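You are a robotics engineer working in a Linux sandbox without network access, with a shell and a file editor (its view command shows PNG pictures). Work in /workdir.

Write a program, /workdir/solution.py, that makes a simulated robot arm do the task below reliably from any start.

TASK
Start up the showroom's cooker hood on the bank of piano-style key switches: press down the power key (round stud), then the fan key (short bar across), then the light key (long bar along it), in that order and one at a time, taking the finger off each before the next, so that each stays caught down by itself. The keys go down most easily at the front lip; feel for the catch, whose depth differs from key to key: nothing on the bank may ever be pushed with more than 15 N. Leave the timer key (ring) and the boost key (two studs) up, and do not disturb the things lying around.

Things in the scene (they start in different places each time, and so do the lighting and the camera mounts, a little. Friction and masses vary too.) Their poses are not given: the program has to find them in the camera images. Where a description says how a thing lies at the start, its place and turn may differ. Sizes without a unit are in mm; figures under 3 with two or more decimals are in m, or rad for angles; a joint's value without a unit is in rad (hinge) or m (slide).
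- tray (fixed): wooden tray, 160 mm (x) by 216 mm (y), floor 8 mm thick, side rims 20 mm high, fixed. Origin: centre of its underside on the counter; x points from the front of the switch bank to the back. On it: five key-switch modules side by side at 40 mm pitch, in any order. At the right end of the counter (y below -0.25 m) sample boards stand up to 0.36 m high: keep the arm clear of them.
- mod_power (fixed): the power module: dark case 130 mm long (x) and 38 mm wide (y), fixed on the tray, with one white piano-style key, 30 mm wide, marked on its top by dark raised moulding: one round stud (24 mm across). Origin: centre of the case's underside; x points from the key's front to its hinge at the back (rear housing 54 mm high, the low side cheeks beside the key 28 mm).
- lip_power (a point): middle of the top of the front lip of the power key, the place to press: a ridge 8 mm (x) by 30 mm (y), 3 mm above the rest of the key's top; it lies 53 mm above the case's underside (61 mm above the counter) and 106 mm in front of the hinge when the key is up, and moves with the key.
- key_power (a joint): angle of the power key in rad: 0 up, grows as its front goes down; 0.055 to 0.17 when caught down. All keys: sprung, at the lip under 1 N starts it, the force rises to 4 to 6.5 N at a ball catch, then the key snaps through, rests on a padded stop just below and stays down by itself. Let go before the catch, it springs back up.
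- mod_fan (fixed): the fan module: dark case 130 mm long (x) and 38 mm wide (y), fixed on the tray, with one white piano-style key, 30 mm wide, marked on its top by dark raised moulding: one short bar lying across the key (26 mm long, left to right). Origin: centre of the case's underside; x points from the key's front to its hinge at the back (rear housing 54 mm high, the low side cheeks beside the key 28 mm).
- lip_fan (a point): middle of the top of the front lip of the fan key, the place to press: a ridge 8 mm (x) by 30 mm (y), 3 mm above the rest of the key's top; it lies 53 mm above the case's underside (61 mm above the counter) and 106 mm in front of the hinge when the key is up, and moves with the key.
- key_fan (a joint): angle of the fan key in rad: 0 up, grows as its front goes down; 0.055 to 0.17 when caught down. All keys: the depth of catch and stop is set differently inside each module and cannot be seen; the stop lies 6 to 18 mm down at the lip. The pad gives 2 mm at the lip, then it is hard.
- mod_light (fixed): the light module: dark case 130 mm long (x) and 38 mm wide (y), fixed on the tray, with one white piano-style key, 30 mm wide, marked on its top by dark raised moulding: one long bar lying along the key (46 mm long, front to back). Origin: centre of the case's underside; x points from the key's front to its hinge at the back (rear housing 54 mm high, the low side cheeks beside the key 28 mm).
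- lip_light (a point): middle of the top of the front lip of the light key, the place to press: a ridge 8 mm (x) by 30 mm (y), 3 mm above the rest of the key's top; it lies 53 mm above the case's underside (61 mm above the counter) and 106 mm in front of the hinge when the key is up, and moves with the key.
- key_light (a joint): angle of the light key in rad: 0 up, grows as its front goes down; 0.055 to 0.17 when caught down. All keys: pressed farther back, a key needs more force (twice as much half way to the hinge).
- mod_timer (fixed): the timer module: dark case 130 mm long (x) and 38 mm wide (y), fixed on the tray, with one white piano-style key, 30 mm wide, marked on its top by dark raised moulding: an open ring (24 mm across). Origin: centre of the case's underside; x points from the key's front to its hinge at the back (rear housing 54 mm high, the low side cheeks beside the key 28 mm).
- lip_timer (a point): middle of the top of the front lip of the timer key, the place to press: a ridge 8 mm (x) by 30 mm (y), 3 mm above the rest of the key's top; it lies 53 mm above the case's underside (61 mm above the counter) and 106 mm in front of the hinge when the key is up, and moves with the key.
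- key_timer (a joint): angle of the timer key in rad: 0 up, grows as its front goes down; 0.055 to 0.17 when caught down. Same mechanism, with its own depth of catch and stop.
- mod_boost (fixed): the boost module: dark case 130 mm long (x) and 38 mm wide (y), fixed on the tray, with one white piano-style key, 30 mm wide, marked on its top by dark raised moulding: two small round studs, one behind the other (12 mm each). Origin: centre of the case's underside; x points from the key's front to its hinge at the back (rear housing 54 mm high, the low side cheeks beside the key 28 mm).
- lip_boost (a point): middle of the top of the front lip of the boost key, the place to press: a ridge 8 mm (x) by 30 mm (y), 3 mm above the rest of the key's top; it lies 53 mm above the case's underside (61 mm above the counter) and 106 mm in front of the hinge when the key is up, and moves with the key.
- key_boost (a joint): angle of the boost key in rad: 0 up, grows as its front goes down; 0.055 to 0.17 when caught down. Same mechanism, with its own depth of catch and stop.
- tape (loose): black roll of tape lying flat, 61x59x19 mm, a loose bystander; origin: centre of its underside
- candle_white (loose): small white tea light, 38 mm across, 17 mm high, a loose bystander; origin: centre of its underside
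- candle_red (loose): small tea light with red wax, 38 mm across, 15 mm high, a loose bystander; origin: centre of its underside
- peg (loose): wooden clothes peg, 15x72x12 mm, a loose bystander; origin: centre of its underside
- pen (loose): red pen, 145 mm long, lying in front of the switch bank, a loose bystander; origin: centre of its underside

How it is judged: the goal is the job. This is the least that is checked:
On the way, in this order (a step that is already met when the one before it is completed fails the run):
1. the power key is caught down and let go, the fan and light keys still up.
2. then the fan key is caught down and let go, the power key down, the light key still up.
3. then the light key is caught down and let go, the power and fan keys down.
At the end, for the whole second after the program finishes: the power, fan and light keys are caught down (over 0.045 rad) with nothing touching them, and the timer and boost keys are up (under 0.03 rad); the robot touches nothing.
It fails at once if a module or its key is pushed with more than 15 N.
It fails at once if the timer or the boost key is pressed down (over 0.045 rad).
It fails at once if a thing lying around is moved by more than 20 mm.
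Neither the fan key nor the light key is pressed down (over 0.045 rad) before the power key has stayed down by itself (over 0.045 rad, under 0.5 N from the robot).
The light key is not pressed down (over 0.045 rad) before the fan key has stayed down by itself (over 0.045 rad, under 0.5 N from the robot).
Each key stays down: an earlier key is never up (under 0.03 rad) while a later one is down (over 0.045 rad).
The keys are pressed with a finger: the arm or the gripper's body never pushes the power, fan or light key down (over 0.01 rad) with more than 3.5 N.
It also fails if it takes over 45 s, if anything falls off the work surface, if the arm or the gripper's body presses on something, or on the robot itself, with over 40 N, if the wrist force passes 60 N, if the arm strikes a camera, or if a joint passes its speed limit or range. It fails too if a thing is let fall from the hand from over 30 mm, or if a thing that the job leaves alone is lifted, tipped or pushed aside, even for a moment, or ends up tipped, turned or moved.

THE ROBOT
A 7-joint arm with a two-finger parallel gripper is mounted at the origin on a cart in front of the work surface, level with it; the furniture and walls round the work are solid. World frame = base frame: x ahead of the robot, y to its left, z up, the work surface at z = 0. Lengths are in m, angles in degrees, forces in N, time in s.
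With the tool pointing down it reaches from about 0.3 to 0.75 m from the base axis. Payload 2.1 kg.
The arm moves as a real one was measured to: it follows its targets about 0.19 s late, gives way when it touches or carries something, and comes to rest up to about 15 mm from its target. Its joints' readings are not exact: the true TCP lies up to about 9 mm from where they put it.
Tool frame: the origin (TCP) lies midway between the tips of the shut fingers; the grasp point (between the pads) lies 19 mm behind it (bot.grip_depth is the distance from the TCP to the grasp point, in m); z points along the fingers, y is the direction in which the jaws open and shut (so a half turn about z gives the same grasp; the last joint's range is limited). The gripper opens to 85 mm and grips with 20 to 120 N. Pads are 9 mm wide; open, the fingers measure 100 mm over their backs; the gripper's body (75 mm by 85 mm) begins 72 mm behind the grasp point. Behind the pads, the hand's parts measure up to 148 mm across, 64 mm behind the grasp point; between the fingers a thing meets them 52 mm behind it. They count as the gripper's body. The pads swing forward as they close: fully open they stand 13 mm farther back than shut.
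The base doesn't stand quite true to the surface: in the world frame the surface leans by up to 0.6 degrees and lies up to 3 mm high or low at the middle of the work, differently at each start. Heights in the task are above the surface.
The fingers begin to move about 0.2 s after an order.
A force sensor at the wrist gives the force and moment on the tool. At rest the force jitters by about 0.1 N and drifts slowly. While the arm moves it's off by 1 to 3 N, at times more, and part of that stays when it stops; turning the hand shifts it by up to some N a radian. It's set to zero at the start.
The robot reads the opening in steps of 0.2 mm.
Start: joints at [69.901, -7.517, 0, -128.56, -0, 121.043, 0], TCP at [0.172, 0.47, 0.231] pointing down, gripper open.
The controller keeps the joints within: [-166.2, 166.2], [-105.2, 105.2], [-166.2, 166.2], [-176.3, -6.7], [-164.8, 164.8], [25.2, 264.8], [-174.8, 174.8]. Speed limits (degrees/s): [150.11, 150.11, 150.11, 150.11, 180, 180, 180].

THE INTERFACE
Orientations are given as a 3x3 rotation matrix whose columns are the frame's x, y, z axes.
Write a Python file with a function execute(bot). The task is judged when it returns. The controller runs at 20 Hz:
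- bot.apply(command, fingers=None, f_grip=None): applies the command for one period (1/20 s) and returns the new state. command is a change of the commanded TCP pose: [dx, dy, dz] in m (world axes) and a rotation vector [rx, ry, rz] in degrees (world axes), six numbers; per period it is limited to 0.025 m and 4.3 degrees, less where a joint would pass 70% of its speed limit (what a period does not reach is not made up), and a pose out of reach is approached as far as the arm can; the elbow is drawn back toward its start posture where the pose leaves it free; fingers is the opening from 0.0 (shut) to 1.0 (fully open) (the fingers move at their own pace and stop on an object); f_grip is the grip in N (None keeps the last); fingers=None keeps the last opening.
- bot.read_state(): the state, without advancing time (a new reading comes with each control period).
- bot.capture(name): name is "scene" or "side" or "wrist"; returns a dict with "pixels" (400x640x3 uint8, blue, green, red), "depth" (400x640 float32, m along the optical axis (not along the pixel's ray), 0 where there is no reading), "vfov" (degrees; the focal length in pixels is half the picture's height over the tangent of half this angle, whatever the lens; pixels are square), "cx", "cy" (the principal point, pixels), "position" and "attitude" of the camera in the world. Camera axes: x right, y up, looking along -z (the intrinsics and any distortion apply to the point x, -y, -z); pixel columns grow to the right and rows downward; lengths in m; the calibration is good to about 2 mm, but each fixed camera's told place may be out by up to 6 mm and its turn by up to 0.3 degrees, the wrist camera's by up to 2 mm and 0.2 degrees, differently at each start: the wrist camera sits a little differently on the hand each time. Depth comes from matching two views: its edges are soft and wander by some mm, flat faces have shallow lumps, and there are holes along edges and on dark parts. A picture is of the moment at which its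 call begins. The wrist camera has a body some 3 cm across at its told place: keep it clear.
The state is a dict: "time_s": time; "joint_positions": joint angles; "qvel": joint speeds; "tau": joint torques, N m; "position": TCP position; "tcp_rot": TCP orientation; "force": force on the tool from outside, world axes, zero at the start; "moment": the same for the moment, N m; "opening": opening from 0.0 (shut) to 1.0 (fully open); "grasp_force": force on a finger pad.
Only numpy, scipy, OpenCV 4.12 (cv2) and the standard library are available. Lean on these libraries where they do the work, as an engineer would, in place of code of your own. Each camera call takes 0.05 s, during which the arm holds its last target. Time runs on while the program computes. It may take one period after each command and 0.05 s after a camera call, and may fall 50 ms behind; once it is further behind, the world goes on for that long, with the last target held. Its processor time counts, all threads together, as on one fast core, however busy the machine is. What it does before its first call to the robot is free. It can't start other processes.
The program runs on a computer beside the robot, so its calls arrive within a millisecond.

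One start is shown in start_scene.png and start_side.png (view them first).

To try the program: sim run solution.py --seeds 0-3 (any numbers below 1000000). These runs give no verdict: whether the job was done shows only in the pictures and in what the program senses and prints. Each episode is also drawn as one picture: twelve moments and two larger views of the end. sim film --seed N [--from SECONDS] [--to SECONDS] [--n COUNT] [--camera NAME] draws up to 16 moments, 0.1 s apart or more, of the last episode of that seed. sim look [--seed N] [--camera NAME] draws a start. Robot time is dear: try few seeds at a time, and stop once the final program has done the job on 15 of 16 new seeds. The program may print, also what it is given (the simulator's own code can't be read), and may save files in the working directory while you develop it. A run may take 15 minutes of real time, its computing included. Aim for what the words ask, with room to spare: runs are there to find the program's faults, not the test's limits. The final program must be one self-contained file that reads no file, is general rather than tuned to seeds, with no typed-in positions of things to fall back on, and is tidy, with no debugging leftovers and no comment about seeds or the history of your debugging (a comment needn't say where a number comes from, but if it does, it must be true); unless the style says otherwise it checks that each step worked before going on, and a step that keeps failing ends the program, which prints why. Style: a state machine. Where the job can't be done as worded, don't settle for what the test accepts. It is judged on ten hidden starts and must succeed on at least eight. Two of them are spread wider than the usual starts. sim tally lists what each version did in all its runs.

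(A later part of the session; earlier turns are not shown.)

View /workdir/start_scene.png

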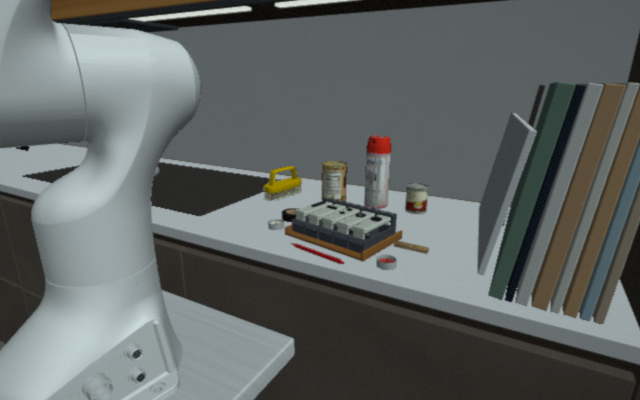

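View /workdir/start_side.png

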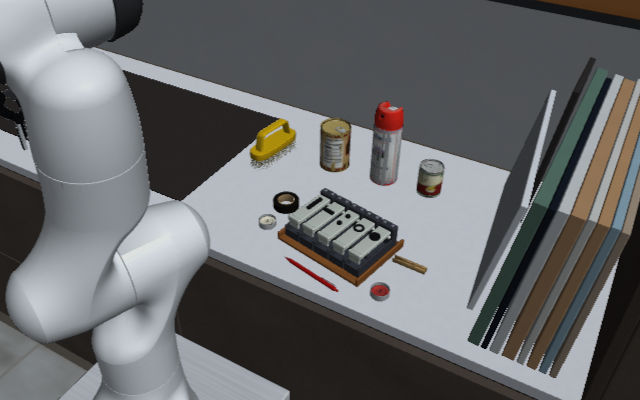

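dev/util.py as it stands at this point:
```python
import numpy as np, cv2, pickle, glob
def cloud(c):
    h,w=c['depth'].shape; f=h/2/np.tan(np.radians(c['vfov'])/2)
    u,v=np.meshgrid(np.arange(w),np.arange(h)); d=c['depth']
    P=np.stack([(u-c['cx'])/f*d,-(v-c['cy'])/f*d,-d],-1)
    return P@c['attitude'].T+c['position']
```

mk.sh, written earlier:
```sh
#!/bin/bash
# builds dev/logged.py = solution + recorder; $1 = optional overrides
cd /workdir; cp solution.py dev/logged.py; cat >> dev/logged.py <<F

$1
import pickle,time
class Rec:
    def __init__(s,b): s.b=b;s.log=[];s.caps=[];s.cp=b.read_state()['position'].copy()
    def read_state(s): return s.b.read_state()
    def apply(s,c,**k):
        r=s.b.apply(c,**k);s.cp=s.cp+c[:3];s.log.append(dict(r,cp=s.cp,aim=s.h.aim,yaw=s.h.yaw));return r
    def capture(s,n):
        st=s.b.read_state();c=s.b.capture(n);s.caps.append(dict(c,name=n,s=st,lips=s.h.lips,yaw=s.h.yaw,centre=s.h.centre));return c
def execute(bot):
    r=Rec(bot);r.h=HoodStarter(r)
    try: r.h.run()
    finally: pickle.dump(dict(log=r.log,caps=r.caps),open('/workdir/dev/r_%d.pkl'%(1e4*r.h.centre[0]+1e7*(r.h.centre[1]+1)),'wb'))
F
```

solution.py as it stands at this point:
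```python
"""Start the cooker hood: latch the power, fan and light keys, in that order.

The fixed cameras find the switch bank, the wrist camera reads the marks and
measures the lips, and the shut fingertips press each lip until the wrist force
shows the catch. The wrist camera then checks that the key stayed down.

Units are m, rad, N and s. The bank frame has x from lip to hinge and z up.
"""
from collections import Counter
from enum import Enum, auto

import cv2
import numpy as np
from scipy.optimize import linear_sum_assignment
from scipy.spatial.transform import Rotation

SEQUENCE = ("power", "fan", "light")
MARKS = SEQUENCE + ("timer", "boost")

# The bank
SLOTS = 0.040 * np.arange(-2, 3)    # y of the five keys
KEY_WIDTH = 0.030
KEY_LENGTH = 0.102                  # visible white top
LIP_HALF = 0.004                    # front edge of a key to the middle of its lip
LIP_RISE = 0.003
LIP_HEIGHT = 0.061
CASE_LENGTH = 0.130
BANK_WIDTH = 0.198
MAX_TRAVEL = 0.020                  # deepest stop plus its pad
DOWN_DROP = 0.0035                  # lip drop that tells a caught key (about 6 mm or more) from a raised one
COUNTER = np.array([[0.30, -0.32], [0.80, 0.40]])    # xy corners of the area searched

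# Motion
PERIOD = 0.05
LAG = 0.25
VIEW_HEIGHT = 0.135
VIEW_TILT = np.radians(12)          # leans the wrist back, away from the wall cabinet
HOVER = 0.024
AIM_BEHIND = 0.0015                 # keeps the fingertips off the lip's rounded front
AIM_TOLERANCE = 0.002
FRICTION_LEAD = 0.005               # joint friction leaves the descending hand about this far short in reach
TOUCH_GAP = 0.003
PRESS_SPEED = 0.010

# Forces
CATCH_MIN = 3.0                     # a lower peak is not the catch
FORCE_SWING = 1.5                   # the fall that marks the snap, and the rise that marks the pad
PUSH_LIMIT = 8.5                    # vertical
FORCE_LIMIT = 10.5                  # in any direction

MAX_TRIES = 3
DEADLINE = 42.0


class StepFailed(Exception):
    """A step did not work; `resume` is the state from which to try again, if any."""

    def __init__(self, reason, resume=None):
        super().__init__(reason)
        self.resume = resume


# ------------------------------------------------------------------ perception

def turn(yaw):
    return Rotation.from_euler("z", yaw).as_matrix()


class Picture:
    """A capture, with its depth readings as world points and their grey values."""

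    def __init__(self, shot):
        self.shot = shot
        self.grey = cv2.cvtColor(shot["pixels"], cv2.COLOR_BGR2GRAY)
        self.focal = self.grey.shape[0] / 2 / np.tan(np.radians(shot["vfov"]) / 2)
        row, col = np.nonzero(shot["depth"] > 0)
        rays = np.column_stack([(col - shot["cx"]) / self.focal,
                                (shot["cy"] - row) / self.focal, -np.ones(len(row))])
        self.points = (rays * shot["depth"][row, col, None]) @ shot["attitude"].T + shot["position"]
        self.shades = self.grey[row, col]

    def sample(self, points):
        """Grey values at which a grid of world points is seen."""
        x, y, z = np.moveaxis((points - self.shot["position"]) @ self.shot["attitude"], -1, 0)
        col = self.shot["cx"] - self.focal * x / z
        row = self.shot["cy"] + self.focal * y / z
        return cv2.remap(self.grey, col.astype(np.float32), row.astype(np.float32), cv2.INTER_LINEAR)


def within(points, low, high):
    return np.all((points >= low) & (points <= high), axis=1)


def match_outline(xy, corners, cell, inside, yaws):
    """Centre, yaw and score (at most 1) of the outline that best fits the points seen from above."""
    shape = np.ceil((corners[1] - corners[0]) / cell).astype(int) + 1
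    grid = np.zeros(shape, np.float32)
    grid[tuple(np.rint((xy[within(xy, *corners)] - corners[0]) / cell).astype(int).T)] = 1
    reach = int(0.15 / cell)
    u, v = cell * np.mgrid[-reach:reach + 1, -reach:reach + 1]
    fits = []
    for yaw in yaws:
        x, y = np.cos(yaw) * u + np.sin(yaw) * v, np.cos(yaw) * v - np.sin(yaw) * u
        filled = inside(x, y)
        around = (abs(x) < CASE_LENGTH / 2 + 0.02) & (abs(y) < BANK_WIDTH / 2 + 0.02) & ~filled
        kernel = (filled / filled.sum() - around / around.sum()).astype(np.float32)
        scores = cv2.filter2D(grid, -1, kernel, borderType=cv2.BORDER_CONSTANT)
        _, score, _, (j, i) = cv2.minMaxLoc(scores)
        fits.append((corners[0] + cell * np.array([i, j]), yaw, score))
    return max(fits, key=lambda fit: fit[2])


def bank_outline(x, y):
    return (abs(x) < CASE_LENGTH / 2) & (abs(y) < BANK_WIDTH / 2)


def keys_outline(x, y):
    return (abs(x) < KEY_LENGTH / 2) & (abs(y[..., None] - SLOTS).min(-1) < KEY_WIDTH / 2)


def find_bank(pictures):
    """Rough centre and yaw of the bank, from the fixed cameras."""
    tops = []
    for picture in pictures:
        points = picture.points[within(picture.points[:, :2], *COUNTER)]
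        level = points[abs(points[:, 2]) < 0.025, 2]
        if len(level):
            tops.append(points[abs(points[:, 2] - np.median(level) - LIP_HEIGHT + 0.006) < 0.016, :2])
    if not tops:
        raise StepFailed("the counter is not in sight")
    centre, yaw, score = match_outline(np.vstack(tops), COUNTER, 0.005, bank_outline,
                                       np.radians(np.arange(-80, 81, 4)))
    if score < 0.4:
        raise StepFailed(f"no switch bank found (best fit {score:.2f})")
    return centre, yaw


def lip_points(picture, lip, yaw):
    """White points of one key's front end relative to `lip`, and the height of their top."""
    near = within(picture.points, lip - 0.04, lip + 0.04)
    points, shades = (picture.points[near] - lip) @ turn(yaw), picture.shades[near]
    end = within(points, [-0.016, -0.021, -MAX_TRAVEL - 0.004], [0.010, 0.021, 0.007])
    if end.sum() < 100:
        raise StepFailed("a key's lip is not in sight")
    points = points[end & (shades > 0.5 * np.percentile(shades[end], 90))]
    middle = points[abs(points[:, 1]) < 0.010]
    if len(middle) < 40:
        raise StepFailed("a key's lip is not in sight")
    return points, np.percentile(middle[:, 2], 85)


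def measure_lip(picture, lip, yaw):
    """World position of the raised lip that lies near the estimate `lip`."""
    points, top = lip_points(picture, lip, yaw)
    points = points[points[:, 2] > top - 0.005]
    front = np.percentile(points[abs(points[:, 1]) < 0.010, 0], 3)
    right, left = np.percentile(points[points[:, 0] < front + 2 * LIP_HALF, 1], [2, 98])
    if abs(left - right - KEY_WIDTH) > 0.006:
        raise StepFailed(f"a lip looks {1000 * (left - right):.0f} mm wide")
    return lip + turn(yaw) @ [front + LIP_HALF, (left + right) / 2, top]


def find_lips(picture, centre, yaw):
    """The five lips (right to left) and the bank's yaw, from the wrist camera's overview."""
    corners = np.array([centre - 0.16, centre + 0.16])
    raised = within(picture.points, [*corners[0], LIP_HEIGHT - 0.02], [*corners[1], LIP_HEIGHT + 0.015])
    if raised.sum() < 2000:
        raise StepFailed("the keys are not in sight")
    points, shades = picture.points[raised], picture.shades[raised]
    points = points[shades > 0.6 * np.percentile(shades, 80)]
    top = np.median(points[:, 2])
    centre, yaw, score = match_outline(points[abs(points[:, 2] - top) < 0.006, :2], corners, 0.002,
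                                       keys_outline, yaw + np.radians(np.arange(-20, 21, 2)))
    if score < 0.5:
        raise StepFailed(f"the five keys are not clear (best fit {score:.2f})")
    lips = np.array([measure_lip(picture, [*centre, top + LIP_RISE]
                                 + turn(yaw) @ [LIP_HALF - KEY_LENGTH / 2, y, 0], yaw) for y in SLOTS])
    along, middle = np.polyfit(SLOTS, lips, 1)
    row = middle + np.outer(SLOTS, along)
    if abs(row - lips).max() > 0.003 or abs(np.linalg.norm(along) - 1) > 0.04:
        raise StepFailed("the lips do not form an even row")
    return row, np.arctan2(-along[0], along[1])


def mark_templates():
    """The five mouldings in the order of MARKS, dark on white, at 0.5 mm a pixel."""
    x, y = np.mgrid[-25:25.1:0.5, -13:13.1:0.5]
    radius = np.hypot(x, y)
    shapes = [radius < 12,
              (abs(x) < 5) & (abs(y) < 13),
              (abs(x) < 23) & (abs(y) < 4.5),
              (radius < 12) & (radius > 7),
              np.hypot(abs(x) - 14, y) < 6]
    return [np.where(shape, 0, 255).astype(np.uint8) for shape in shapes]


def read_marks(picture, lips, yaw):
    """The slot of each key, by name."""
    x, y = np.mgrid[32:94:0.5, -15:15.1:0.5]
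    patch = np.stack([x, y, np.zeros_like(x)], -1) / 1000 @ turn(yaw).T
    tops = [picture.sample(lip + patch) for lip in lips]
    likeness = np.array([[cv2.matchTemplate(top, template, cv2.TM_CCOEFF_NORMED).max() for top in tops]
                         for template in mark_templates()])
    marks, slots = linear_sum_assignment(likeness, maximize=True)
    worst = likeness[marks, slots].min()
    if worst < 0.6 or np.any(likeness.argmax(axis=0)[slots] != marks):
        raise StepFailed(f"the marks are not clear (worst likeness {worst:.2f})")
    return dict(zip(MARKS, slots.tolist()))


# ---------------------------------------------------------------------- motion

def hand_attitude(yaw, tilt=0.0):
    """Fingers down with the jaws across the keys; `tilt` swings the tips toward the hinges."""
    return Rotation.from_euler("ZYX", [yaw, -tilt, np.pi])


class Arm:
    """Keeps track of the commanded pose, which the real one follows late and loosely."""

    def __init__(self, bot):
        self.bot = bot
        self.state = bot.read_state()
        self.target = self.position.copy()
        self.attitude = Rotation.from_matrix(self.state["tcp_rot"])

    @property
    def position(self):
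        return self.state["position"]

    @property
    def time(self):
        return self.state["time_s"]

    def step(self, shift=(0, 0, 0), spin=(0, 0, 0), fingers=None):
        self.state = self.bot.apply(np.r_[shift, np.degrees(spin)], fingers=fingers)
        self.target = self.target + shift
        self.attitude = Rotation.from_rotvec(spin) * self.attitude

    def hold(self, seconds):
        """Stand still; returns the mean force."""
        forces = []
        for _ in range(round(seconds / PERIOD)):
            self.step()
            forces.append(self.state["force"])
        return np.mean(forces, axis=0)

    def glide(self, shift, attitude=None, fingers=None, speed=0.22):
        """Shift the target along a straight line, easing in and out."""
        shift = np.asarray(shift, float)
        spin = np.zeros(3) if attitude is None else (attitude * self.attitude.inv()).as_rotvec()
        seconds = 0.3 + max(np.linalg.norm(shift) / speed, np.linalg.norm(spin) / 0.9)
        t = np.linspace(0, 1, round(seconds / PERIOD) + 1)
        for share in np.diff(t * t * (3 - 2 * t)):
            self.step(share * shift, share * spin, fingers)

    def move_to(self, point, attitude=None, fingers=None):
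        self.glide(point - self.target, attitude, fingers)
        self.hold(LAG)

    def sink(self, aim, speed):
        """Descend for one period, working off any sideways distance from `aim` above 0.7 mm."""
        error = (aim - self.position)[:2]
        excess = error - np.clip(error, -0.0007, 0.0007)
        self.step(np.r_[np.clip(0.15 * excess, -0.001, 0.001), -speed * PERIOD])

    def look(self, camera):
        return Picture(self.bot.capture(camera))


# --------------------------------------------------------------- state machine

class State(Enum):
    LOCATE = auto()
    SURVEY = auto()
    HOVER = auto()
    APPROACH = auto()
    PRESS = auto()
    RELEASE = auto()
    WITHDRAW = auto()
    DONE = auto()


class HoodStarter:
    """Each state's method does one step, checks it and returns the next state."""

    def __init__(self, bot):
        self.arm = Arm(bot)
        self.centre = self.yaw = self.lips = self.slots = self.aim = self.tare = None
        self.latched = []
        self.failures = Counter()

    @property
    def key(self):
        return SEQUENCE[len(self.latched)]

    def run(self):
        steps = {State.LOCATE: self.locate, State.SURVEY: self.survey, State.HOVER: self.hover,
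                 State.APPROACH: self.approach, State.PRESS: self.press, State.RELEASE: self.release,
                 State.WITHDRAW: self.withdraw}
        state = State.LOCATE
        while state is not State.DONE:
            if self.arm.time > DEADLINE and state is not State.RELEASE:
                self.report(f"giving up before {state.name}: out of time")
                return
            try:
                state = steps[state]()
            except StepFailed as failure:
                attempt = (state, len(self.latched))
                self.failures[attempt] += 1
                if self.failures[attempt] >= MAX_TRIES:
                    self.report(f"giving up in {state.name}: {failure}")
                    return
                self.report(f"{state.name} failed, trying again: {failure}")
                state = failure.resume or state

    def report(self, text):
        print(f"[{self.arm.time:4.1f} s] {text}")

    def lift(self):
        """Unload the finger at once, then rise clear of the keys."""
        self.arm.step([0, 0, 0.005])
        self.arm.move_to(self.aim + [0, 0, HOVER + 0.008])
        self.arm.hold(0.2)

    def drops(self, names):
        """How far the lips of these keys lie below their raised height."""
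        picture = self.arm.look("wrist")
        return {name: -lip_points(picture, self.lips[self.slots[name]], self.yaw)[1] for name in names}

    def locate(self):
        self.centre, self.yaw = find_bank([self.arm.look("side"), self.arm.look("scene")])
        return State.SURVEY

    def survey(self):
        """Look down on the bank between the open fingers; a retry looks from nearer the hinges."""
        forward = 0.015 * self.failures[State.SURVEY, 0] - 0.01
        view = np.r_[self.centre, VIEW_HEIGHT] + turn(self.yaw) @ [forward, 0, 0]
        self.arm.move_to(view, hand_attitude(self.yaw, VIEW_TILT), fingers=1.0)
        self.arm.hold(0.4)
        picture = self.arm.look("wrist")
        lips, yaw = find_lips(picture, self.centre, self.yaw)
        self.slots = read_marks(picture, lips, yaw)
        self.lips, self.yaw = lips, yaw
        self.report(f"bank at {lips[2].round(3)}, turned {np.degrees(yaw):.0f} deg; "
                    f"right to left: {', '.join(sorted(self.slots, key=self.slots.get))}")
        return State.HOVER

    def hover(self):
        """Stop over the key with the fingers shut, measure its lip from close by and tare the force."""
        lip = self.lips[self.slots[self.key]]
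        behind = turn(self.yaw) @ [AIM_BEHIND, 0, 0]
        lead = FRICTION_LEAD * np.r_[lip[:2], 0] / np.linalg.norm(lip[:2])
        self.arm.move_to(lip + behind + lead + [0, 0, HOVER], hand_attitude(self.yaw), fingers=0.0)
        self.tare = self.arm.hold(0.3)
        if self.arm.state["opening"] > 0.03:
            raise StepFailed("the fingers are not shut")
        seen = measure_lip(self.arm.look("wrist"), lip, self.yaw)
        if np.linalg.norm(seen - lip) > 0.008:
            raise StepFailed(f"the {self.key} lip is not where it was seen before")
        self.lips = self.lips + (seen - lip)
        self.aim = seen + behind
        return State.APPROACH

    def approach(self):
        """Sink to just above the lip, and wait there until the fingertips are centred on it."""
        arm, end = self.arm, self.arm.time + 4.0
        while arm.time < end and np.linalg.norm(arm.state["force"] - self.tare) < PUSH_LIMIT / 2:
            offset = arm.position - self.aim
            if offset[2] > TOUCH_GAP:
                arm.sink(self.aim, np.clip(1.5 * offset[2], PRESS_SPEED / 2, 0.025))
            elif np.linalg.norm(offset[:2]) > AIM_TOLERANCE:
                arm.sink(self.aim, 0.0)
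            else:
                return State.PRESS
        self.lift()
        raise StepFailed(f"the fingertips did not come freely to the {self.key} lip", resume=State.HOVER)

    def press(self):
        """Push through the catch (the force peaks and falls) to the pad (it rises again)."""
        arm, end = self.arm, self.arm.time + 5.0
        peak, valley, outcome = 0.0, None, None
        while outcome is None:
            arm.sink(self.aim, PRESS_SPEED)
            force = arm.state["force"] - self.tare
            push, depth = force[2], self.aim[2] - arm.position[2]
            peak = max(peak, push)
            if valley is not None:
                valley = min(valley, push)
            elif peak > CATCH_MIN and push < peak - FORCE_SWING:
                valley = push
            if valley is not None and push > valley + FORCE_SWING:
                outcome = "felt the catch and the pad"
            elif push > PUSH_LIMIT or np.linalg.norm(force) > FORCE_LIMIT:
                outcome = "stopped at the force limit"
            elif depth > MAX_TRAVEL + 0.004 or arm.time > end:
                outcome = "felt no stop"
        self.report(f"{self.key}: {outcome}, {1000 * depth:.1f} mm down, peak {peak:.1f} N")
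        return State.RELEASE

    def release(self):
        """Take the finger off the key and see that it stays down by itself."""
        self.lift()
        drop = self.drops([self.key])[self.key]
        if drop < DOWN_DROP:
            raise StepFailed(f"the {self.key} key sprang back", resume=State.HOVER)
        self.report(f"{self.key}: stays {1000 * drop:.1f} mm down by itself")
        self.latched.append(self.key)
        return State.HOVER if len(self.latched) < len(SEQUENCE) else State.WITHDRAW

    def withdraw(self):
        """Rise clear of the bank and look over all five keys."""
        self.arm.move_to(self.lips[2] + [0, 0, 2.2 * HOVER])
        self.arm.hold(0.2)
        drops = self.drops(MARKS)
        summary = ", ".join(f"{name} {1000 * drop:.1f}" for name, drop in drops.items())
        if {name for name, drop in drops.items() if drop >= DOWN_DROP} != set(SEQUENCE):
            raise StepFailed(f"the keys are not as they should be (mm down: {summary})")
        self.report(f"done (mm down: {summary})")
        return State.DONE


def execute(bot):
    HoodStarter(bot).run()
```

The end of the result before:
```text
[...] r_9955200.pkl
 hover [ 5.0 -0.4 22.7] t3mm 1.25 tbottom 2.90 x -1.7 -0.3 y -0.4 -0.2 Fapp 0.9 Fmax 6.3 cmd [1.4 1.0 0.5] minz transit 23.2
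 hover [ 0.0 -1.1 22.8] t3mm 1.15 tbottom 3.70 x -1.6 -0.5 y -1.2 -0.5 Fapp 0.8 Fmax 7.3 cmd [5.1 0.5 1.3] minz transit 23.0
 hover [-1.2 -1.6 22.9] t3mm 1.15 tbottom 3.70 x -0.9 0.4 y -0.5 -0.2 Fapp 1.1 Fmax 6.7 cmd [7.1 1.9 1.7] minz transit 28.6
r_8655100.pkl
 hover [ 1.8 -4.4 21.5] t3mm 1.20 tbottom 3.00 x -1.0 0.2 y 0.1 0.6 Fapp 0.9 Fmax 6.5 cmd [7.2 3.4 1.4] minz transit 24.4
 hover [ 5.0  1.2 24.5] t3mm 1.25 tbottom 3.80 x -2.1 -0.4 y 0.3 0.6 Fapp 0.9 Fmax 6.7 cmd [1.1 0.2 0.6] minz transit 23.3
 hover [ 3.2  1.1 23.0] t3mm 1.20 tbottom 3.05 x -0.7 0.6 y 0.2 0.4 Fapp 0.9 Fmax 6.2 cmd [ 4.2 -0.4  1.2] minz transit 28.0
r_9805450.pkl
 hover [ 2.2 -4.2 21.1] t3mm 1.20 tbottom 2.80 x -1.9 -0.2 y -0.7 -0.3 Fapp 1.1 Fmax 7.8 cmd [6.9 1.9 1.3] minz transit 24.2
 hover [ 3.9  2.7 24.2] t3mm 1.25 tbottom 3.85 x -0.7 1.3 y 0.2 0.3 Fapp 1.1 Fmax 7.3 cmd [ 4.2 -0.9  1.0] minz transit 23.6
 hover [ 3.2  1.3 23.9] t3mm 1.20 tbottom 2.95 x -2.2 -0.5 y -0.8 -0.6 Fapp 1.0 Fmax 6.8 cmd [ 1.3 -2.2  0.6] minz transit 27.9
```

```bash
cd /workdir; sed -i 's/^AIM_BEHIND = 0.0015 /AIM_BEHIND = 0.002  /' solution.py; cd dev; cat > t3.py <<'E'
import sys,os;sys.path.insert(0,'..')
from util import *
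import solution as S
np.set_printoptions(precision=2,suppress=True,linewidth=200)
mo=S.match_outline;lsa=S.linear_sum_assignment;info=[]
def m(*a):
    r=mo(*a);info.append(round(r[2],2));return r
def l(M,**k):
    r=lsa(M,**k);o=M.copy();o[r]=-1;info.append((M[r].min().round(2).item(),(M[r]-o.max(0)[r[1]]).min().round(2).item()));return r
S.match_outline=m;S.linear_sum_assignment=l
rng=np.random.default_rng(0);ims=[]
for f in sorted(glob.glob('r_*'),key=os.path.getmtime):
    C=pickle.load(open(f,'rb'))['caps'];ims.append(np.hstack([C[2]['pixels'],C[-1]['pixels']]))
    for name,fn in dict(plain=lambda p:p,dim=lambda p:p*.35+rng.normal(0,4,p.shape),bright=lambda p:p*1.6,gamma=lambda p:255*(p/255)**.65).items():
        info.clear();P=[S.Picture(dict(c,pixels=np.clip(fn(c['pixels'].astype(float)),0,255).astype(np.uint8))) for c in C]
        try:
            c,y=S.find_bank(P[:2]);L,y2=S.find_lips(P[2],c,y);sl=S.read_marks(P[2],L,y2)
            print(name,info,'dyaw %.1f'%np.degrees(y-y2),(L[2,:2]-c)@S.turn(y2)[:2,:2]*1000,list(sl.values()),(S.measure_lip(P[3],L[sl['power']],y2)-L[sl['power']])*1000,np.array([-S.lip_points(P[-1],C[-1]['lips'][sl[n]],y2)[1] for n in S.MARKS])*1000)
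        except S.StepFailed as e: print(name,info,'FAIL',e)
    for k in (0,1):
        info.clear();c1,y1=S.find_bank(P[k:k+1]) if k==0 else (c,y);print(' side only',info,np.degrees(y1-y2).round(1)) if k==0 else 0
cv2.imwrite('v.png',np.vstack(ims))
E
python3 t3.py
```

View /workdir/dev/v.png

```text
plain [0.72, 0.83, (0.9300000071525574, 0.17000000178813934)] dyaw 0.3 [-46.54  -9.23] [3, 2, 1, 4, 0] [ 0.66  0.4  -0.58] [ 8.37 17.62  8.23 -0.2  -0.02]
dim [0.72, 0.83, (0.9200000166893005, 0.17000000178813934)] dyaw 0.3 [-46.5   -9.19] [3, 2, 1, 4, 0] [ 0.61  0.35 -0.56] [ 8.37 17.61  8.22 -0.21 -0.02]
bright [0.72, 0.83, (0.9300000071525574, 0.18000000715255737)] dyaw 0.3 [-46.5   -9.35] [3, 2, 1, 4, 0] [ 0.57  0.61 -0.5 ] [ 8.41 17.63  8.25 -0.07  0.1 ]
gamma [0.72, 0.83, (0.9200000166893005, 0.18000000715255737)] dyaw 0.3 [-46.5   -9.36] [3, 2, 1, 4, 0] [ 0.57  0.61 -0.5 ] [ 8.42 17.63  8.28 -0.05  0.13]
 side only [0.74] -3.7
plain [0.74, 0.86, (0.9300000071525574, 0.18000000715255737)] dyaw -2.4 [-53.63  -8.79] [0, 2, 3, 4, 1] [-2.03 -0.84 -0.71] [ 8.68 17.75 17.    0.37  0.61]
dim [0.74, 0.86, (0.9200000166893005, 0.18000000715255737)] dyaw -2.4 [-53.6  -8.8] [0, 2, 3, 4, 1] [-2.05 -0.75 -0.72] [ 8.67 17.75 17.    0.37  0.61]
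bright [0.74, 0.85, (0.9399999976158142, 0.1899999976158142)] dyaw -2.4 [-53.66  -8.79] [0, 2, 3, 4, 1] [-2.31 -0.93 -0.76] [ 8.73 17.76 17.    0.47  0.73]
gamma [0.74, 0.85, (0.9300000071525574, 0.18000000715255737)] dyaw -2.4 [-53.66  -8.79] [0, 2, 3, 4, 1] [-2.31 -0.93 -0.76] [ 8.73 17.76 17.    0.47  0.73]
 side only [0.74] -2.4
plain [0.75, 0.85, (0.9300000071525574, 0.17000000178813934)] dyaw -4.2 [-53.41  -7.09] [4, 2, 0, 1, 3] [2.18 2.06 0.19] [ 8.77 17.06  9.22 -0.63 -0.91]
dim [0.75, 0.85, (0.9300000071525574, 0.17000000178813934)] dyaw -4.2 [-53.36  -7.07] [4, 2, 0, 1, 3] [2.18 2.05 0.12] [ 8.77 17.06  9.22 -0.63 -0.88]
bright [0.75, 0.81, (0.9300000071525574, 0.17000000178813934)] dyaw -4.2 [-53.43  -7.08] [4, 2, 0, 1, 3] [2.15 2.08 0.07] [ 8.81 17.08  9.41 -0.43 -0.75]
gamma [0.75, 0.82, (0.9300000071525574, 0.17000000178813934)] dyaw -4.2 [-53.43  -7.08] [4, 2, 0, 1, 3] [2.15 2.08 0.07] [ 8.81 17.08  9.41 -0.43 -0.75]
 side only [0.76] -4.2
plain [0.74, 0.84, (0.8899999856948853, 0.17000000178813934)] dyaw 2.0 [-47.61  -4.12] [4, 1, 3, 2, 0] [1.16 2.13 0.58] [ 8.49 18.72 11.23  0.26  0.62]
dim [0.74, 0.84, (0.8899999856948853, 0.17000000178813934)] dyaw 2.0 [-47.59  -4.12] [4, 1, 3, 2, 0] [1.16 2.09 0.58] [ 8.49 18.72 11.23  0.24  0.61]
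bright [0.74, 0.84, (0.8899999856948853, 0.17000000178813934)] dyaw 2.0 [-47.64  -4.15] [4, 1, 3, 2, 0] [1.15 2.13 0.5 ] [ 8.54 18.72 11.31  0.36  0.81]
gamma [0.74, 0.84, (0.8899999856948853, 0.17000000178813934)] dyaw 2.0 [-47.64  -4.15] [4, 1, 3, 2, 0] [1.15 2.13 0.5 ] [ 8.54 18.72 11.31  0.36  0.81]
 side only [0.71] 2.0
```

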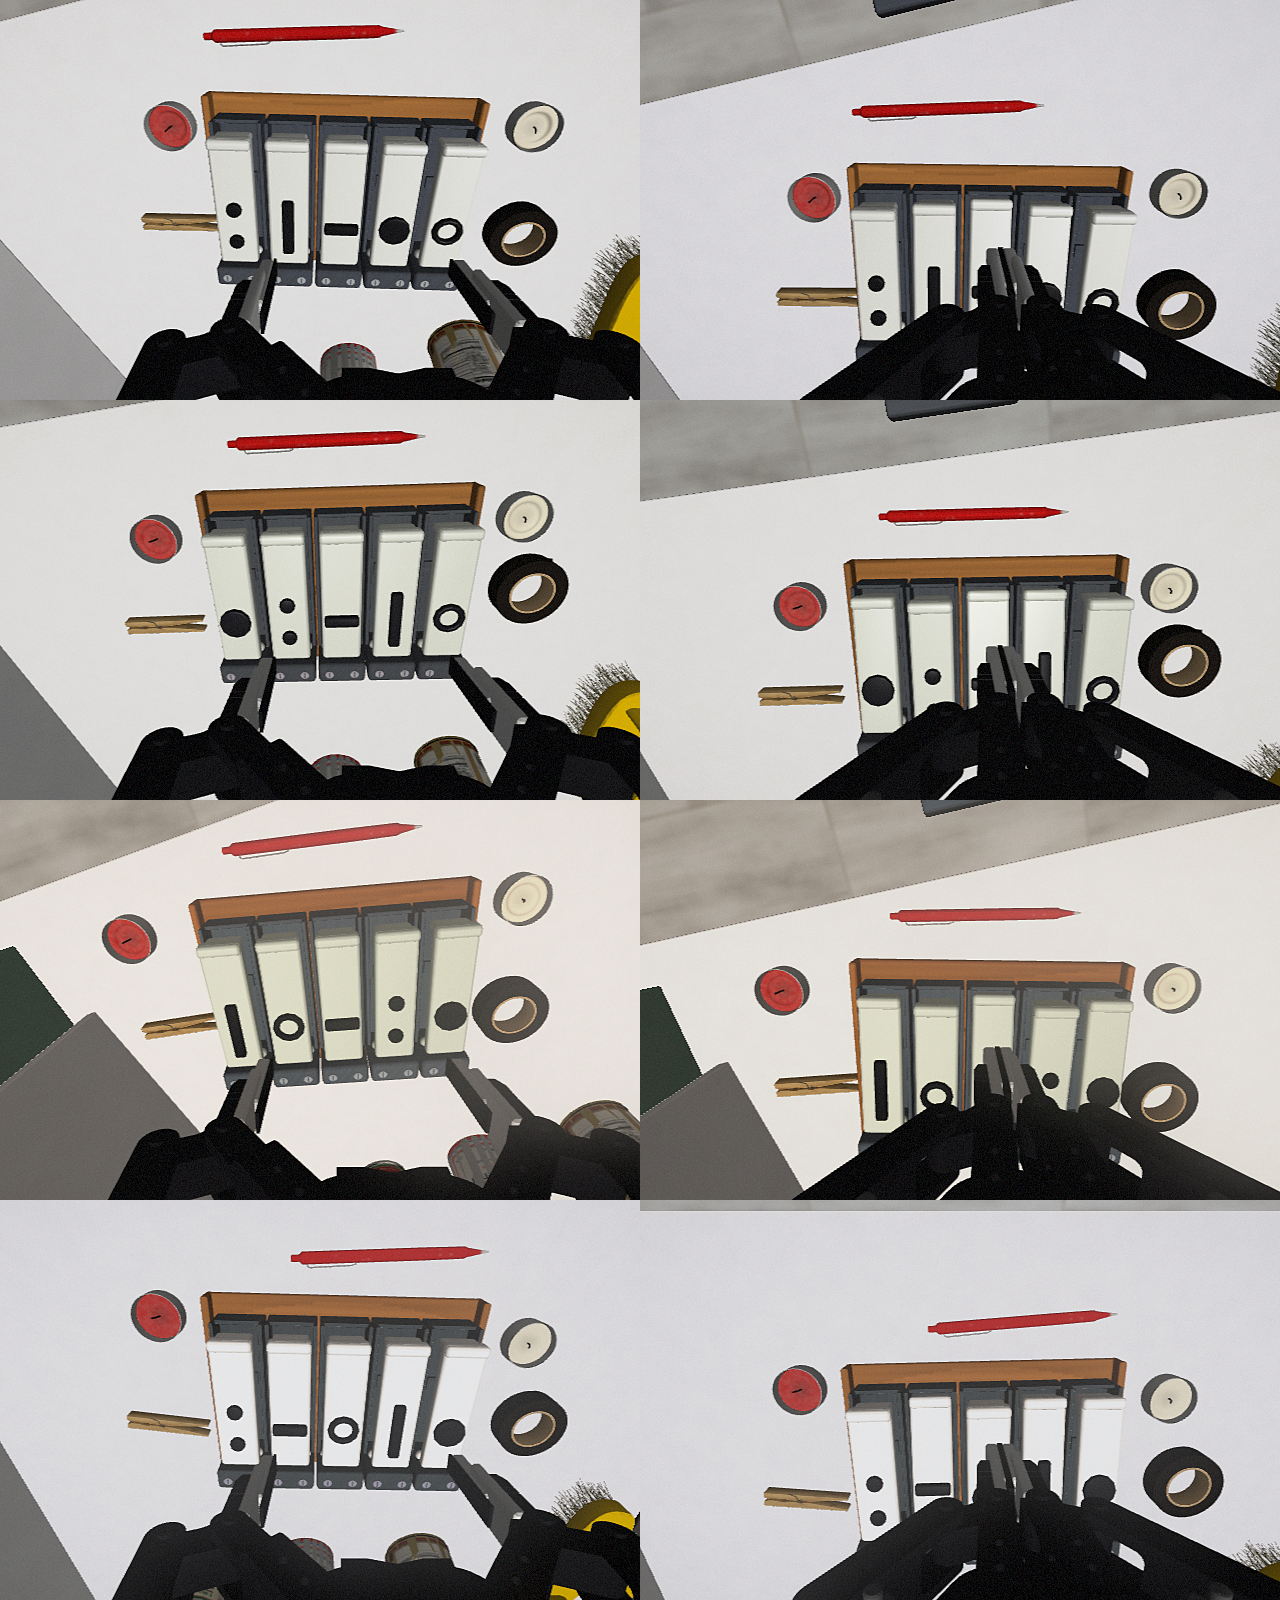

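```bash
cd /workdir; dev/mk.sh "
_press=HoodStarter.press
def weak(self):
    global PUSH_LIMIT
    PUSH_LIMIT=8.5 if self.failures else 2.0
    r=_press(self);PUSH_LIMIT=8.5;return r
HoodStarter.press=weak
"; sim run dev/logged.py --seeds 5; cat solution.py
```

```text
seed 5: ran (26.15 s, 0.1 s of it while the program computed)
  peaks (forces smoothed over 0.04 s; joint_speed as a share of its limit): {'wrist_N': 8.14, 'joint_speed': 0.19}
  printed:
    [ 3.6 s] bank at [ 0.462 -0.01   0.061], turned 10 deg; right to left: boost, power, timer, fan, light
    [ 6.8 s] power: stopped at the force limit, 0.2 mm down, peak 2.1 N
    [ 7.8 s] RELEASE failed, trying again: the power key sprang back
    [11.3 s] power: felt the catch and the pad, 6.5 mm down, peak 4.8 N
    [12.3 s] power: stays 7.4 mm down by itself
    [17.2 s] fan: felt the catch and the pad, 15.5 mm down, peak 5.3 N
    [18.2 s] fan: stays 16.6 mm down by itself
    [22.6 s] light: felt the catch and the pad, 14.0 mm down, peak 4.8 N
    [23.6 s] light: stays 14.7 mm down by itself
    [24.8 s] done (mm down: power 8.2, fan 17.1, light 15.1, timer 0.6, boost 0.8)
seed 5 drawn, picture: /workdir/pics/film_9_5.png
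1 run
"""Start the cooker hood: latch the power, fan and light keys, in that order.

The fixed cameras find the switch bank, the wrist camera reads the marks and
measures the lips, and the shut fingertips press each lip until the wrist force
shows the catch. The wrist camera then checks that the key stayed down.

Units are m, rad, N and s. The bank frame has x from lip to hinge and z up.
"""
from collections import Counter
from enum import Enum, auto

import cv2
import numpy as np
from scipy.optimize import linear_sum_assignment
from scipy.spatial.transform import Rotation

SEQUENCE = ("power", "fan", "light")
MARKS = SEQUENCE + ("timer", "boost")

# The bank
SLOTS = 0.040 * np.arange(-2, 3)    # y of the five keys
KEY_WIDTH = 0.030
KEY_LENGTH = 0.102                  # visible white top
LIP_HALF = 0.004                    # front edge of a key to the middle of its lip
LIP_RISE = 0.003
LIP_HEIGHT = 0.061
CASE_LENGTH = 0.130
BANK_WIDTH = 0.198
MAX_TRAVEL = 0.020                  # deepest stop plus its pad
DOWN_DROP = 0.0035                  # lip drop that tells a caught key (about 6 mm or more) from a raised one
COUNTER = np.array([[0.30, -0.32], [0.80, 0.40]])    # xy corners of the area searched

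# Motion
PERIOD = 0.05
LAG = 0.25
VIEW_HEIGHT = 0.135
VIEW_TILT = np.radians(12)          # leans the wrist back, away from the wall cabinet
HOVER = 0.024
AIM_BEHIND = 0.002                  # keeps the fingertips off the lip's rounded front
AIM_TOLERANCE = 0.002
FRICTION_LEAD = 0.005               # joint friction leaves the descending hand about this far short in reach
TOUCH_GAP = 0.003
PRESS_SPEED = 0.010

# Forces
CATCH_MIN = 3.0                     # a lower peak is not the catch
FORCE_SWING = 1.5                   # the fall that marks the snap, and the rise that marks the pad
PUSH_LIMIT = 8.5                    # vertical
FORCE_LIMIT = 10.5                  # in any direction

MAX_TRIES = 3
DEADLINE = 42.0


class StepFailed(Exception):
    """A step did not work; `resume` is the state from which to try again, if any."""

    def __init__(self, reason, resume=None):
        super().__init__(reason)
        self.resume = resume


# ------------------------------------------------------------------ perception

def turn(yaw):
    return Rotation.from_euler("z", yaw).as_matrix()


class Picture:
    """A capture, with its depth readings as world points and their grey values."""

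    def __init__(self, shot):
        self.shot = shot
        self.grey = cv2.cvtColor(shot["pixels"], cv2.COLOR_BGR2GRAY)
        self.focal = self.grey.shape[0] / 2 / np.tan(np.radians(shot["vfov"]) / 2)
        row, col = np.nonzero(shot["depth"] > 0)
        rays = np.column_stack([(col - shot["cx"]) / self.focal,
                                (shot["cy"] - row) / self.focal, -np.ones(len(row))])
        self.points = (rays * shot["depth"][row, col, None]) @ shot["attitude"].T + shot["position"]
        self.shades = self.grey[row, col]

    def sample(self, points):
        """Grey values at which a grid of world points is seen."""
        x, y, z = np.moveaxis((points - self.shot["position"]) @ self.shot["attitude"], -1, 0)
        col = self.shot["cx"] - self.focal * x / z
        row = self.shot["cy"] + self.focal * y / z
        return cv2.remap(self.grey, col.astype(np.float32), row.astype(np.float32), cv2.INTER_LINEAR)


def within(points, low, high):
    return np.all((points >= low) & (points <= high), axis=1)


def match_outline(xy, corners, cell, inside, yaws):
    """Centre, yaw and score (at most 1) of the outline that best fits the points seen from above."""
    shape = np.ceil((corners[1] - corners[0]) / cell).astype(int) + 1
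    grid = np.zeros(shape, np.float32)
    grid[tuple(np.rint((xy[within(xy, *corners)] - corners[0]) / cell).astype(int).T)] = 1
    reach = int(0.15 / cell)
    u, v = cell * np.mgrid[-reach:reach + 1, -reach:reach + 1]
    fits = []
    for yaw in yaws:
        x, y = np.cos(yaw) * u + np.sin(yaw) * v, np.cos(yaw) * v - np.sin(yaw) * u
        filled = inside(x, y)
        around = (abs(x) < CASE_LENGTH / 2 + 0.02) & (abs(y) < BANK_WIDTH / 2 + 0.02) & ~filled
        kernel = (filled / filled.sum() - around / around.sum()).astype(np.float32)
        scores = cv2.filter2D(grid, -1, kernel, borderType=cv2.BORDER_CONSTANT)
        _, score, _, (j, i) = cv2.minMaxLoc(scores)
        fits.append((corners[0] + cell * np.array([i, j]), yaw, score))
    return max(fits, key=lambda fit: fit[2])


def bank_outline(x, y):
    return (abs(x) < CASE_LENGTH / 2) & (abs(y) < BANK_WIDTH / 2)


def keys_outline(x, y):
    return (abs(x) < KEY_LENGTH / 2) & (abs(y[..., None] - SLOTS).min(-1) < KEY_WIDTH / 2)


def find_bank(pictures):
    """Rough centre and yaw of the bank, from the fixed cameras."""
    tops = []
    for picture in pictures:
        points = picture.points[within(picture.points[:, :2], *COUNTER)]
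        level = points[abs(points[:, 2]) < 0.025, 2]
        if len(level):
            tops.append(points[abs(points[:, 2] - np.median(level) - LIP_HEIGHT + 0.006) < 0.016, :2])
    if not tops:
        raise StepFailed("the counter is not in sight")
    centre, yaw, score = match_outline(np.vstack(tops), COUNTER, 0.005, bank_outline,
                                       np.radians(np.arange(-80, 81, 4)))
    if score < 0.4:
        raise StepFailed(f"no switch bank found (best fit {score:.2f})")
    return centre, yaw


def lip_points(picture, lip, yaw):
    """White points of one key's front end relative to `lip`, and the height of their top."""
    near = within(picture.points, lip - 0.04, lip + 0.04)
    points, shades = (picture.points[near] - lip) @ turn(yaw), picture.shades[near]
    end = within(points, [-0.016, -0.021, -MAX_TRAVEL - 0.004], [0.010, 0.021, 0.007])
    if end.sum() < 100:
        raise StepFailed("a key's lip is not in sight")
    points = points[end & (shades > 0.5 * np.percentile(shades[end], 90))]
    middle = points[abs(points[:, 1]) < 0.010]
    if len(middle) < 40:
        raise StepFailed("a key's lip is not in sight")
    return points, np.percentile(middle[:, 2], 85)


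def measure_lip(picture, lip, yaw):
    """World position of the raised lip that lies near the estimate `lip`."""
    points, top = lip_points(picture, lip, yaw)
    points = points[points[:, 2] > top - 0.005]
    front = np.percentile(points[abs(points[:, 1]) < 0.010, 0], 3)
    right, left = np.percentile(points[points[:, 0] < front + 2 * LIP_HALF, 1], [2, 98])
    if abs(left - right - KEY_WIDTH) > 0.006:
        raise StepFailed(f"a lip looks {1000 * (left - right):.0f} mm wide")
    return lip + turn(yaw) @ [front + LIP_HALF, (left + right) / 2, top]


def find_lips(picture, centre, yaw):
    """The five lips (right to left) and the bank's yaw, from the wrist camera's overview."""
    corners = np.array([centre - 0.16, centre + 0.16])
    raised = within(picture.points, [*corners[0], LIP_HEIGHT - 0.02], [*corners[1], LIP_HEIGHT + 0.015])
    if raised.sum() < 2000:
        raise StepFailed("the keys are not in sight")
    points, shades = picture.points[raised], picture.shades[raised]
    points = points[shades > 0.6 * np.percentile(shades, 80)]
    top = np.median(points[:, 2])
    centre, yaw, score = match_outline(points[abs(points[:, 2] - top) < 0.006, :2], corners, 0.002,
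                                       keys_outline, yaw + np.radians(np.arange(-20, 21, 2)))
    if score < 0.5:
        raise StepFailed(f"the five keys are not clear (best fit {score:.2f})")
    lips = np.array([measure_lip(picture, [*centre, top + LIP_RISE]
                                 + turn(yaw) @ [LIP_HALF - KEY_LENGTH / 2, y, 0], yaw) for y in SLOTS])
    along, middle = np.polyfit(SLOTS, lips, 1)
    row = middle + np.outer(SLOTS, along)
    if abs(row - lips).max() > 0.003 or abs(np.linalg.norm(along) - 1) > 0.04:
        raise StepFailed("the lips do not form an even row")
    return row, np.arctan2(-along[0], along[1])


def mark_templates():
    """The five mouldings in the order of MARKS, dark on white, at 0.5 mm a pixel."""
    x, y = np.mgrid[-25:25.1:0.5, -13:13.1:0.5]
    radius = np.hypot(x, y)
    shapes = [radius < 12,
              (abs(x) < 5) & (abs(y) < 13),
              (abs(x) < 23) & (abs(y) < 4.5),
              (radius < 12) & (radius > 7),
              np.hypot(abs(x) - 14, y) < 6]
    return [np.where(shape, 0, 255).astype(np.uint8) for shape in shapes]


def read_marks(picture, lips, yaw):
    """The slot of each key, by name."""
    x, y = np.mgrid[32:94:0.5, -15:15.1:0.5]
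    patch = np.stack([x, y, np.zeros_like(x)], -1) / 1000 @ turn(yaw).T
    tops = [picture.sample(lip + patch) for lip in lips]
    likeness = np.array([[cv2.matchTemplate(top, template, cv2.TM_CCOEFF_NORMED).max() for top in tops]
                         for template in mark_templates()])
    marks, slots = linear_sum_assignment(likeness, maximize=True)
    worst = likeness[marks, slots].min()
    if worst < 0.6 or np.any(likeness.argmax(axis=0)[slots] != marks):
        raise StepFailed(f"the marks are not clear (worst likeness {worst:.2f})")
    return dict(zip(MARKS, slots.tolist()))


# ---------------------------------------------------------------------- motion

def hand_attitude(yaw, tilt=0.0):
    """Fingers down with the jaws across the keys; `tilt` swings the tips toward the hinges."""
    return Rotation.from_euler("ZYX", [yaw, -tilt, np.pi])


class Arm:
    """Keeps track of the commanded pose, which the real one follows late and loosely."""

    def __init__(self, bot):
        self.bot = bot
        self.state = bot.read_state()
        self.target = self.position.copy()
        self.attitude = Rotation.from_matrix(self.state["tcp_rot"])

    @property
    def position(self):
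        return self.state["position"]

    @property
    def time(self):
        return self.state["time_s"]

    def step(self, shift=(0, 0, 0), spin=(0, 0, 0), fingers=None):
        self.state = self.bot.apply(np.r_[shift, np.degrees(spin)], fingers=fingers)
        self.target = self.target + shift
        self.attitude = Rotation.from_rotvec(spin) * self.attitude

    def hold(self, seconds):
        """Stand still; returns the mean force."""
        forces = []
        for _ in range(round(seconds / PERIOD)):
            self.step()
            forces.append(self.state["force"])
        return np.mean(forces, axis=0)

    def glide(self, shift, attitude=None, fingers=None, speed=0.22):
        """Shift the target along a straight line, easing in and out."""
        shift = np.asarray(shift, float)
        spin = np.zeros(3) if attitude is None else (attitude * self.attitude.inv()).as_rotvec()
        seconds = 0.3 + max(np.linalg.norm(shift) / speed, np.linalg.norm(spin) / 0.9)
        t = np.linspace(0, 1, round(seconds / PERIOD) + 1)
        for share in np.diff(t * t * (3 - 2 * t)):
            self.step(share * shift, share * spin, fingers)

    def move_to(self, point, attitude=None, fingers=None):
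        self.glide(point - self.target, attitude, fingers)
        self.hold(LAG)

    def sink(self, aim, speed):
        """Descend for one period, working off any sideways distance from `aim` above 0.7 mm."""
        error = (aim - self.position)[:2]
        excess = error - np.clip(error, -0.0007, 0.0007)
        self.step(np.r_[np.clip(0.15 * excess, -0.001, 0.001), -speed * PERIOD])

    def look(self, camera):
        return Picture(self.bot.capture(camera))


# --------------------------------------------------------------- state machine

class State(Enum):
    LOCATE = auto()
    SURVEY = auto()
    HOVER = auto()
    APPROACH = auto()
    PRESS = auto()
    RELEASE = auto()
    WITHDRAW = auto()
    DONE = auto()


class HoodStarter:
    """Each state's method does one step, checks it and returns the next state."""

    def __init__(self, bot):
        self.arm = Arm(bot)
        self.centre = self.yaw = self.lips = self.slots = self.aim = self.tare = None
        self.latched = []
        self.failures = Counter()

    @property
    def key(self):
        return SEQUENCE[len(self.latched)]

    def run(self):
        steps = {State.LOCATE: self.locate, State.SURVEY: self.survey, State.HOVER: self.hover,
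                 State.APPROACH: self.approach, State.PRESS: self.press, State.RELEASE: self.release,
                 State.WITHDRAW: self.withdraw}
        state = State.LOCATE
        while state is not State.DONE:
            if self.arm.time > DEADLINE and state is not State.RELEASE:
                self.report(f"giving up before {state.name}: out of time")
                return
            try:
                state = steps[state]()
            except StepFailed as failure:
                attempt = (state, len(self.latched))
                self.failures[attempt] += 1
                if self.failures[attempt] >= MAX_TRIES:
                    self.report(f"giving up in {state.name}: {failure}")
                    return
                self.report(f"{state.name} failed, trying again: {failure}")
                state = failure.resume or state

    def report(self, text):
        print(f"[{self.arm.time:4.1f} s] {text}")

    def lift(self):
        """Unload the finger at once, then rise clear of the keys."""
        self.arm.step([0, 0, 0.005])
        self.arm.move_to(self.aim + [0, 0, HOVER + 0.008])
        self.arm.hold(0.2)

    def drops(self, names):
        """How far the lips of these keys lie below their raised height."""
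        picture = self.arm.look("wrist")
        return {name: -lip_points(picture, self.lips[self.slots[name]], self.yaw)[1] for name in names}

    def locate(self):
        self.centre, self.yaw = find_bank([self.arm.look("side"), self.arm.look("scene")])
        return State.SURVEY

    def survey(self):
        """Look down on the bank between the open fingers; a retry looks from nearer the hinges."""
        forward = 0.015 * self.failures[State.SURVEY, 0] - 0.01
        view = np.r_[self.centre, VIEW_HEIGHT] + turn(self.yaw) @ [forward, 0, 0]
        self.arm.move_to(view, hand_attitude(self.yaw, VIEW_TILT), fingers=1.0)
        self.arm.hold(0.4)
        picture = self.arm.look("wrist")
        lips, yaw = find_lips(picture, self.centre, self.yaw)
        self.slots = read_marks(picture, lips, yaw)
        self.lips, self.yaw = lips, yaw
        self.report(f"bank at {lips[2].round(3)}, turned {np.degrees(yaw):.0f} deg; "
                    f"right to left: {', '.join(sorted(self.slots, key=self.slots.get))}")
        return State.HOVER

    def hover(self):
        """Stop over the key with the fingers shut, measure its lip from close by and tare the force."""
        lip = self.lips[self.slots[self.key]]
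        behind = turn(self.yaw) @ [AIM_BEHIND, 0, 0]
        lead = FRICTION_LEAD * np.r_[lip[:2], 0] / np.linalg.norm(lip[:2])
        self.arm.move_to(lip + behind + lead + [0, 0, HOVER], hand_attitude(self.yaw), fingers=0.0)
        self.tare = self.arm.hold(0.3)
        if self.arm.state["opening"] > 0.03:
            raise StepFailed("the fingers are not shut")
        seen = measure_lip(self.arm.look("wrist"), lip, self.yaw)
        if np.linalg.norm(seen - lip) > 0.008:
            raise StepFailed(f"the {self.key} lip is not where it was seen before")
        self.lips = self.lips + (seen - lip)
        self.aim = seen + behind
        return State.APPROACH

    def approach(self):
        """Sink to just above the lip, and wait there until the fingertips are centred on it."""
        arm, end = self.arm, self.arm.time + 4.0
        while arm.time < end and np.linalg.norm(arm.state["force"] - self.tare) < PUSH_LIMIT / 2:
            offset = arm.position - self.aim
            if offset[2] > TOUCH_GAP:
                arm.sink(self.aim, np.clip(1.5 * offset[2], PRESS_SPEED / 2, 0.025))
            elif np.linalg.norm(offset[:2]) > AIM_TOLERANCE:
                arm.sink(self.aim, 0.0)
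            else:
                return State.PRESS
        self.lift()
        raise StepFailed(f"the fingertips did not come freely to the {self.key} lip", resume=State.HOVER)

    def press(self):
        """Push through the catch (the force peaks and falls) to the pad (it rises again)."""
        arm, end = self.arm, self.arm.time + 5.0
        peak, valley, outcome = 0.0, None, None
        while outcome is None:
            arm.sink(self.aim, PRESS_SPEED)
            force = arm.state["force"] - self.tare
            push, depth = force[2], self.aim[2] - arm.position[2]
            peak = max(peak, push)
            if valley is not None:
                valley = min(valley, push)
            elif peak > CATCH_MIN and push < peak - FORCE_SWING:
                valley = push
            if valley is not None and push > valley + FORCE_SWING:
                outcome = "felt the catch and the pad"
            elif push > PUSH_LIMIT or np.linalg.norm(force) > FORCE_LIMIT:
                outcome = "stopped at the force limit"
            elif depth > MAX_TRAVEL + 0.004 or arm.time > end:
                outcome = "felt no stop"
        self.report(f"{self.key}: {outcome}, {1000 * depth:.1f} mm down, peak {peak:.1f} N")
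        return State.RELEASE

    def release(self):
        """Take the finger off the key and see that it stays down by itself."""
        self.lift()
        drop = self.drops([self.key])[self.key]
        if drop < DOWN_DROP:
            raise StepFailed(f"the {self.key} key sprang back", resume=State.HOVER)
        self.report(f"{self.key}: stays {1000 * drop:.1f} mm down by itself")
        self.latched.append(self.key)
        return State.HOVER if len(self.latched) < len(SEQUENCE) else State.WITHDRAW

    def withdraw(self):
        """Rise clear of the bank and look over all five keys."""
        self.arm.move_to(self.lips[2] + [0, 0, 2.2 * HOVER])
        self.arm.hold(0.2)
        drops = self.drops(MARKS)
        summary = ", ".join(f"{name} {1000 * drop:.1f}" for name, drop in drops.items())
        if {name for name, drop in drops.items() if drop >= DOWN_DROP} != set(SEQUENCE):
            raise StepFailed(f"the keys are not as they should be (mm down: {summary})")
        self.report(f"done (mm down: {summary})")
        return State.DONE


def execute(bot):
    HoodStarter(bot).run()
```

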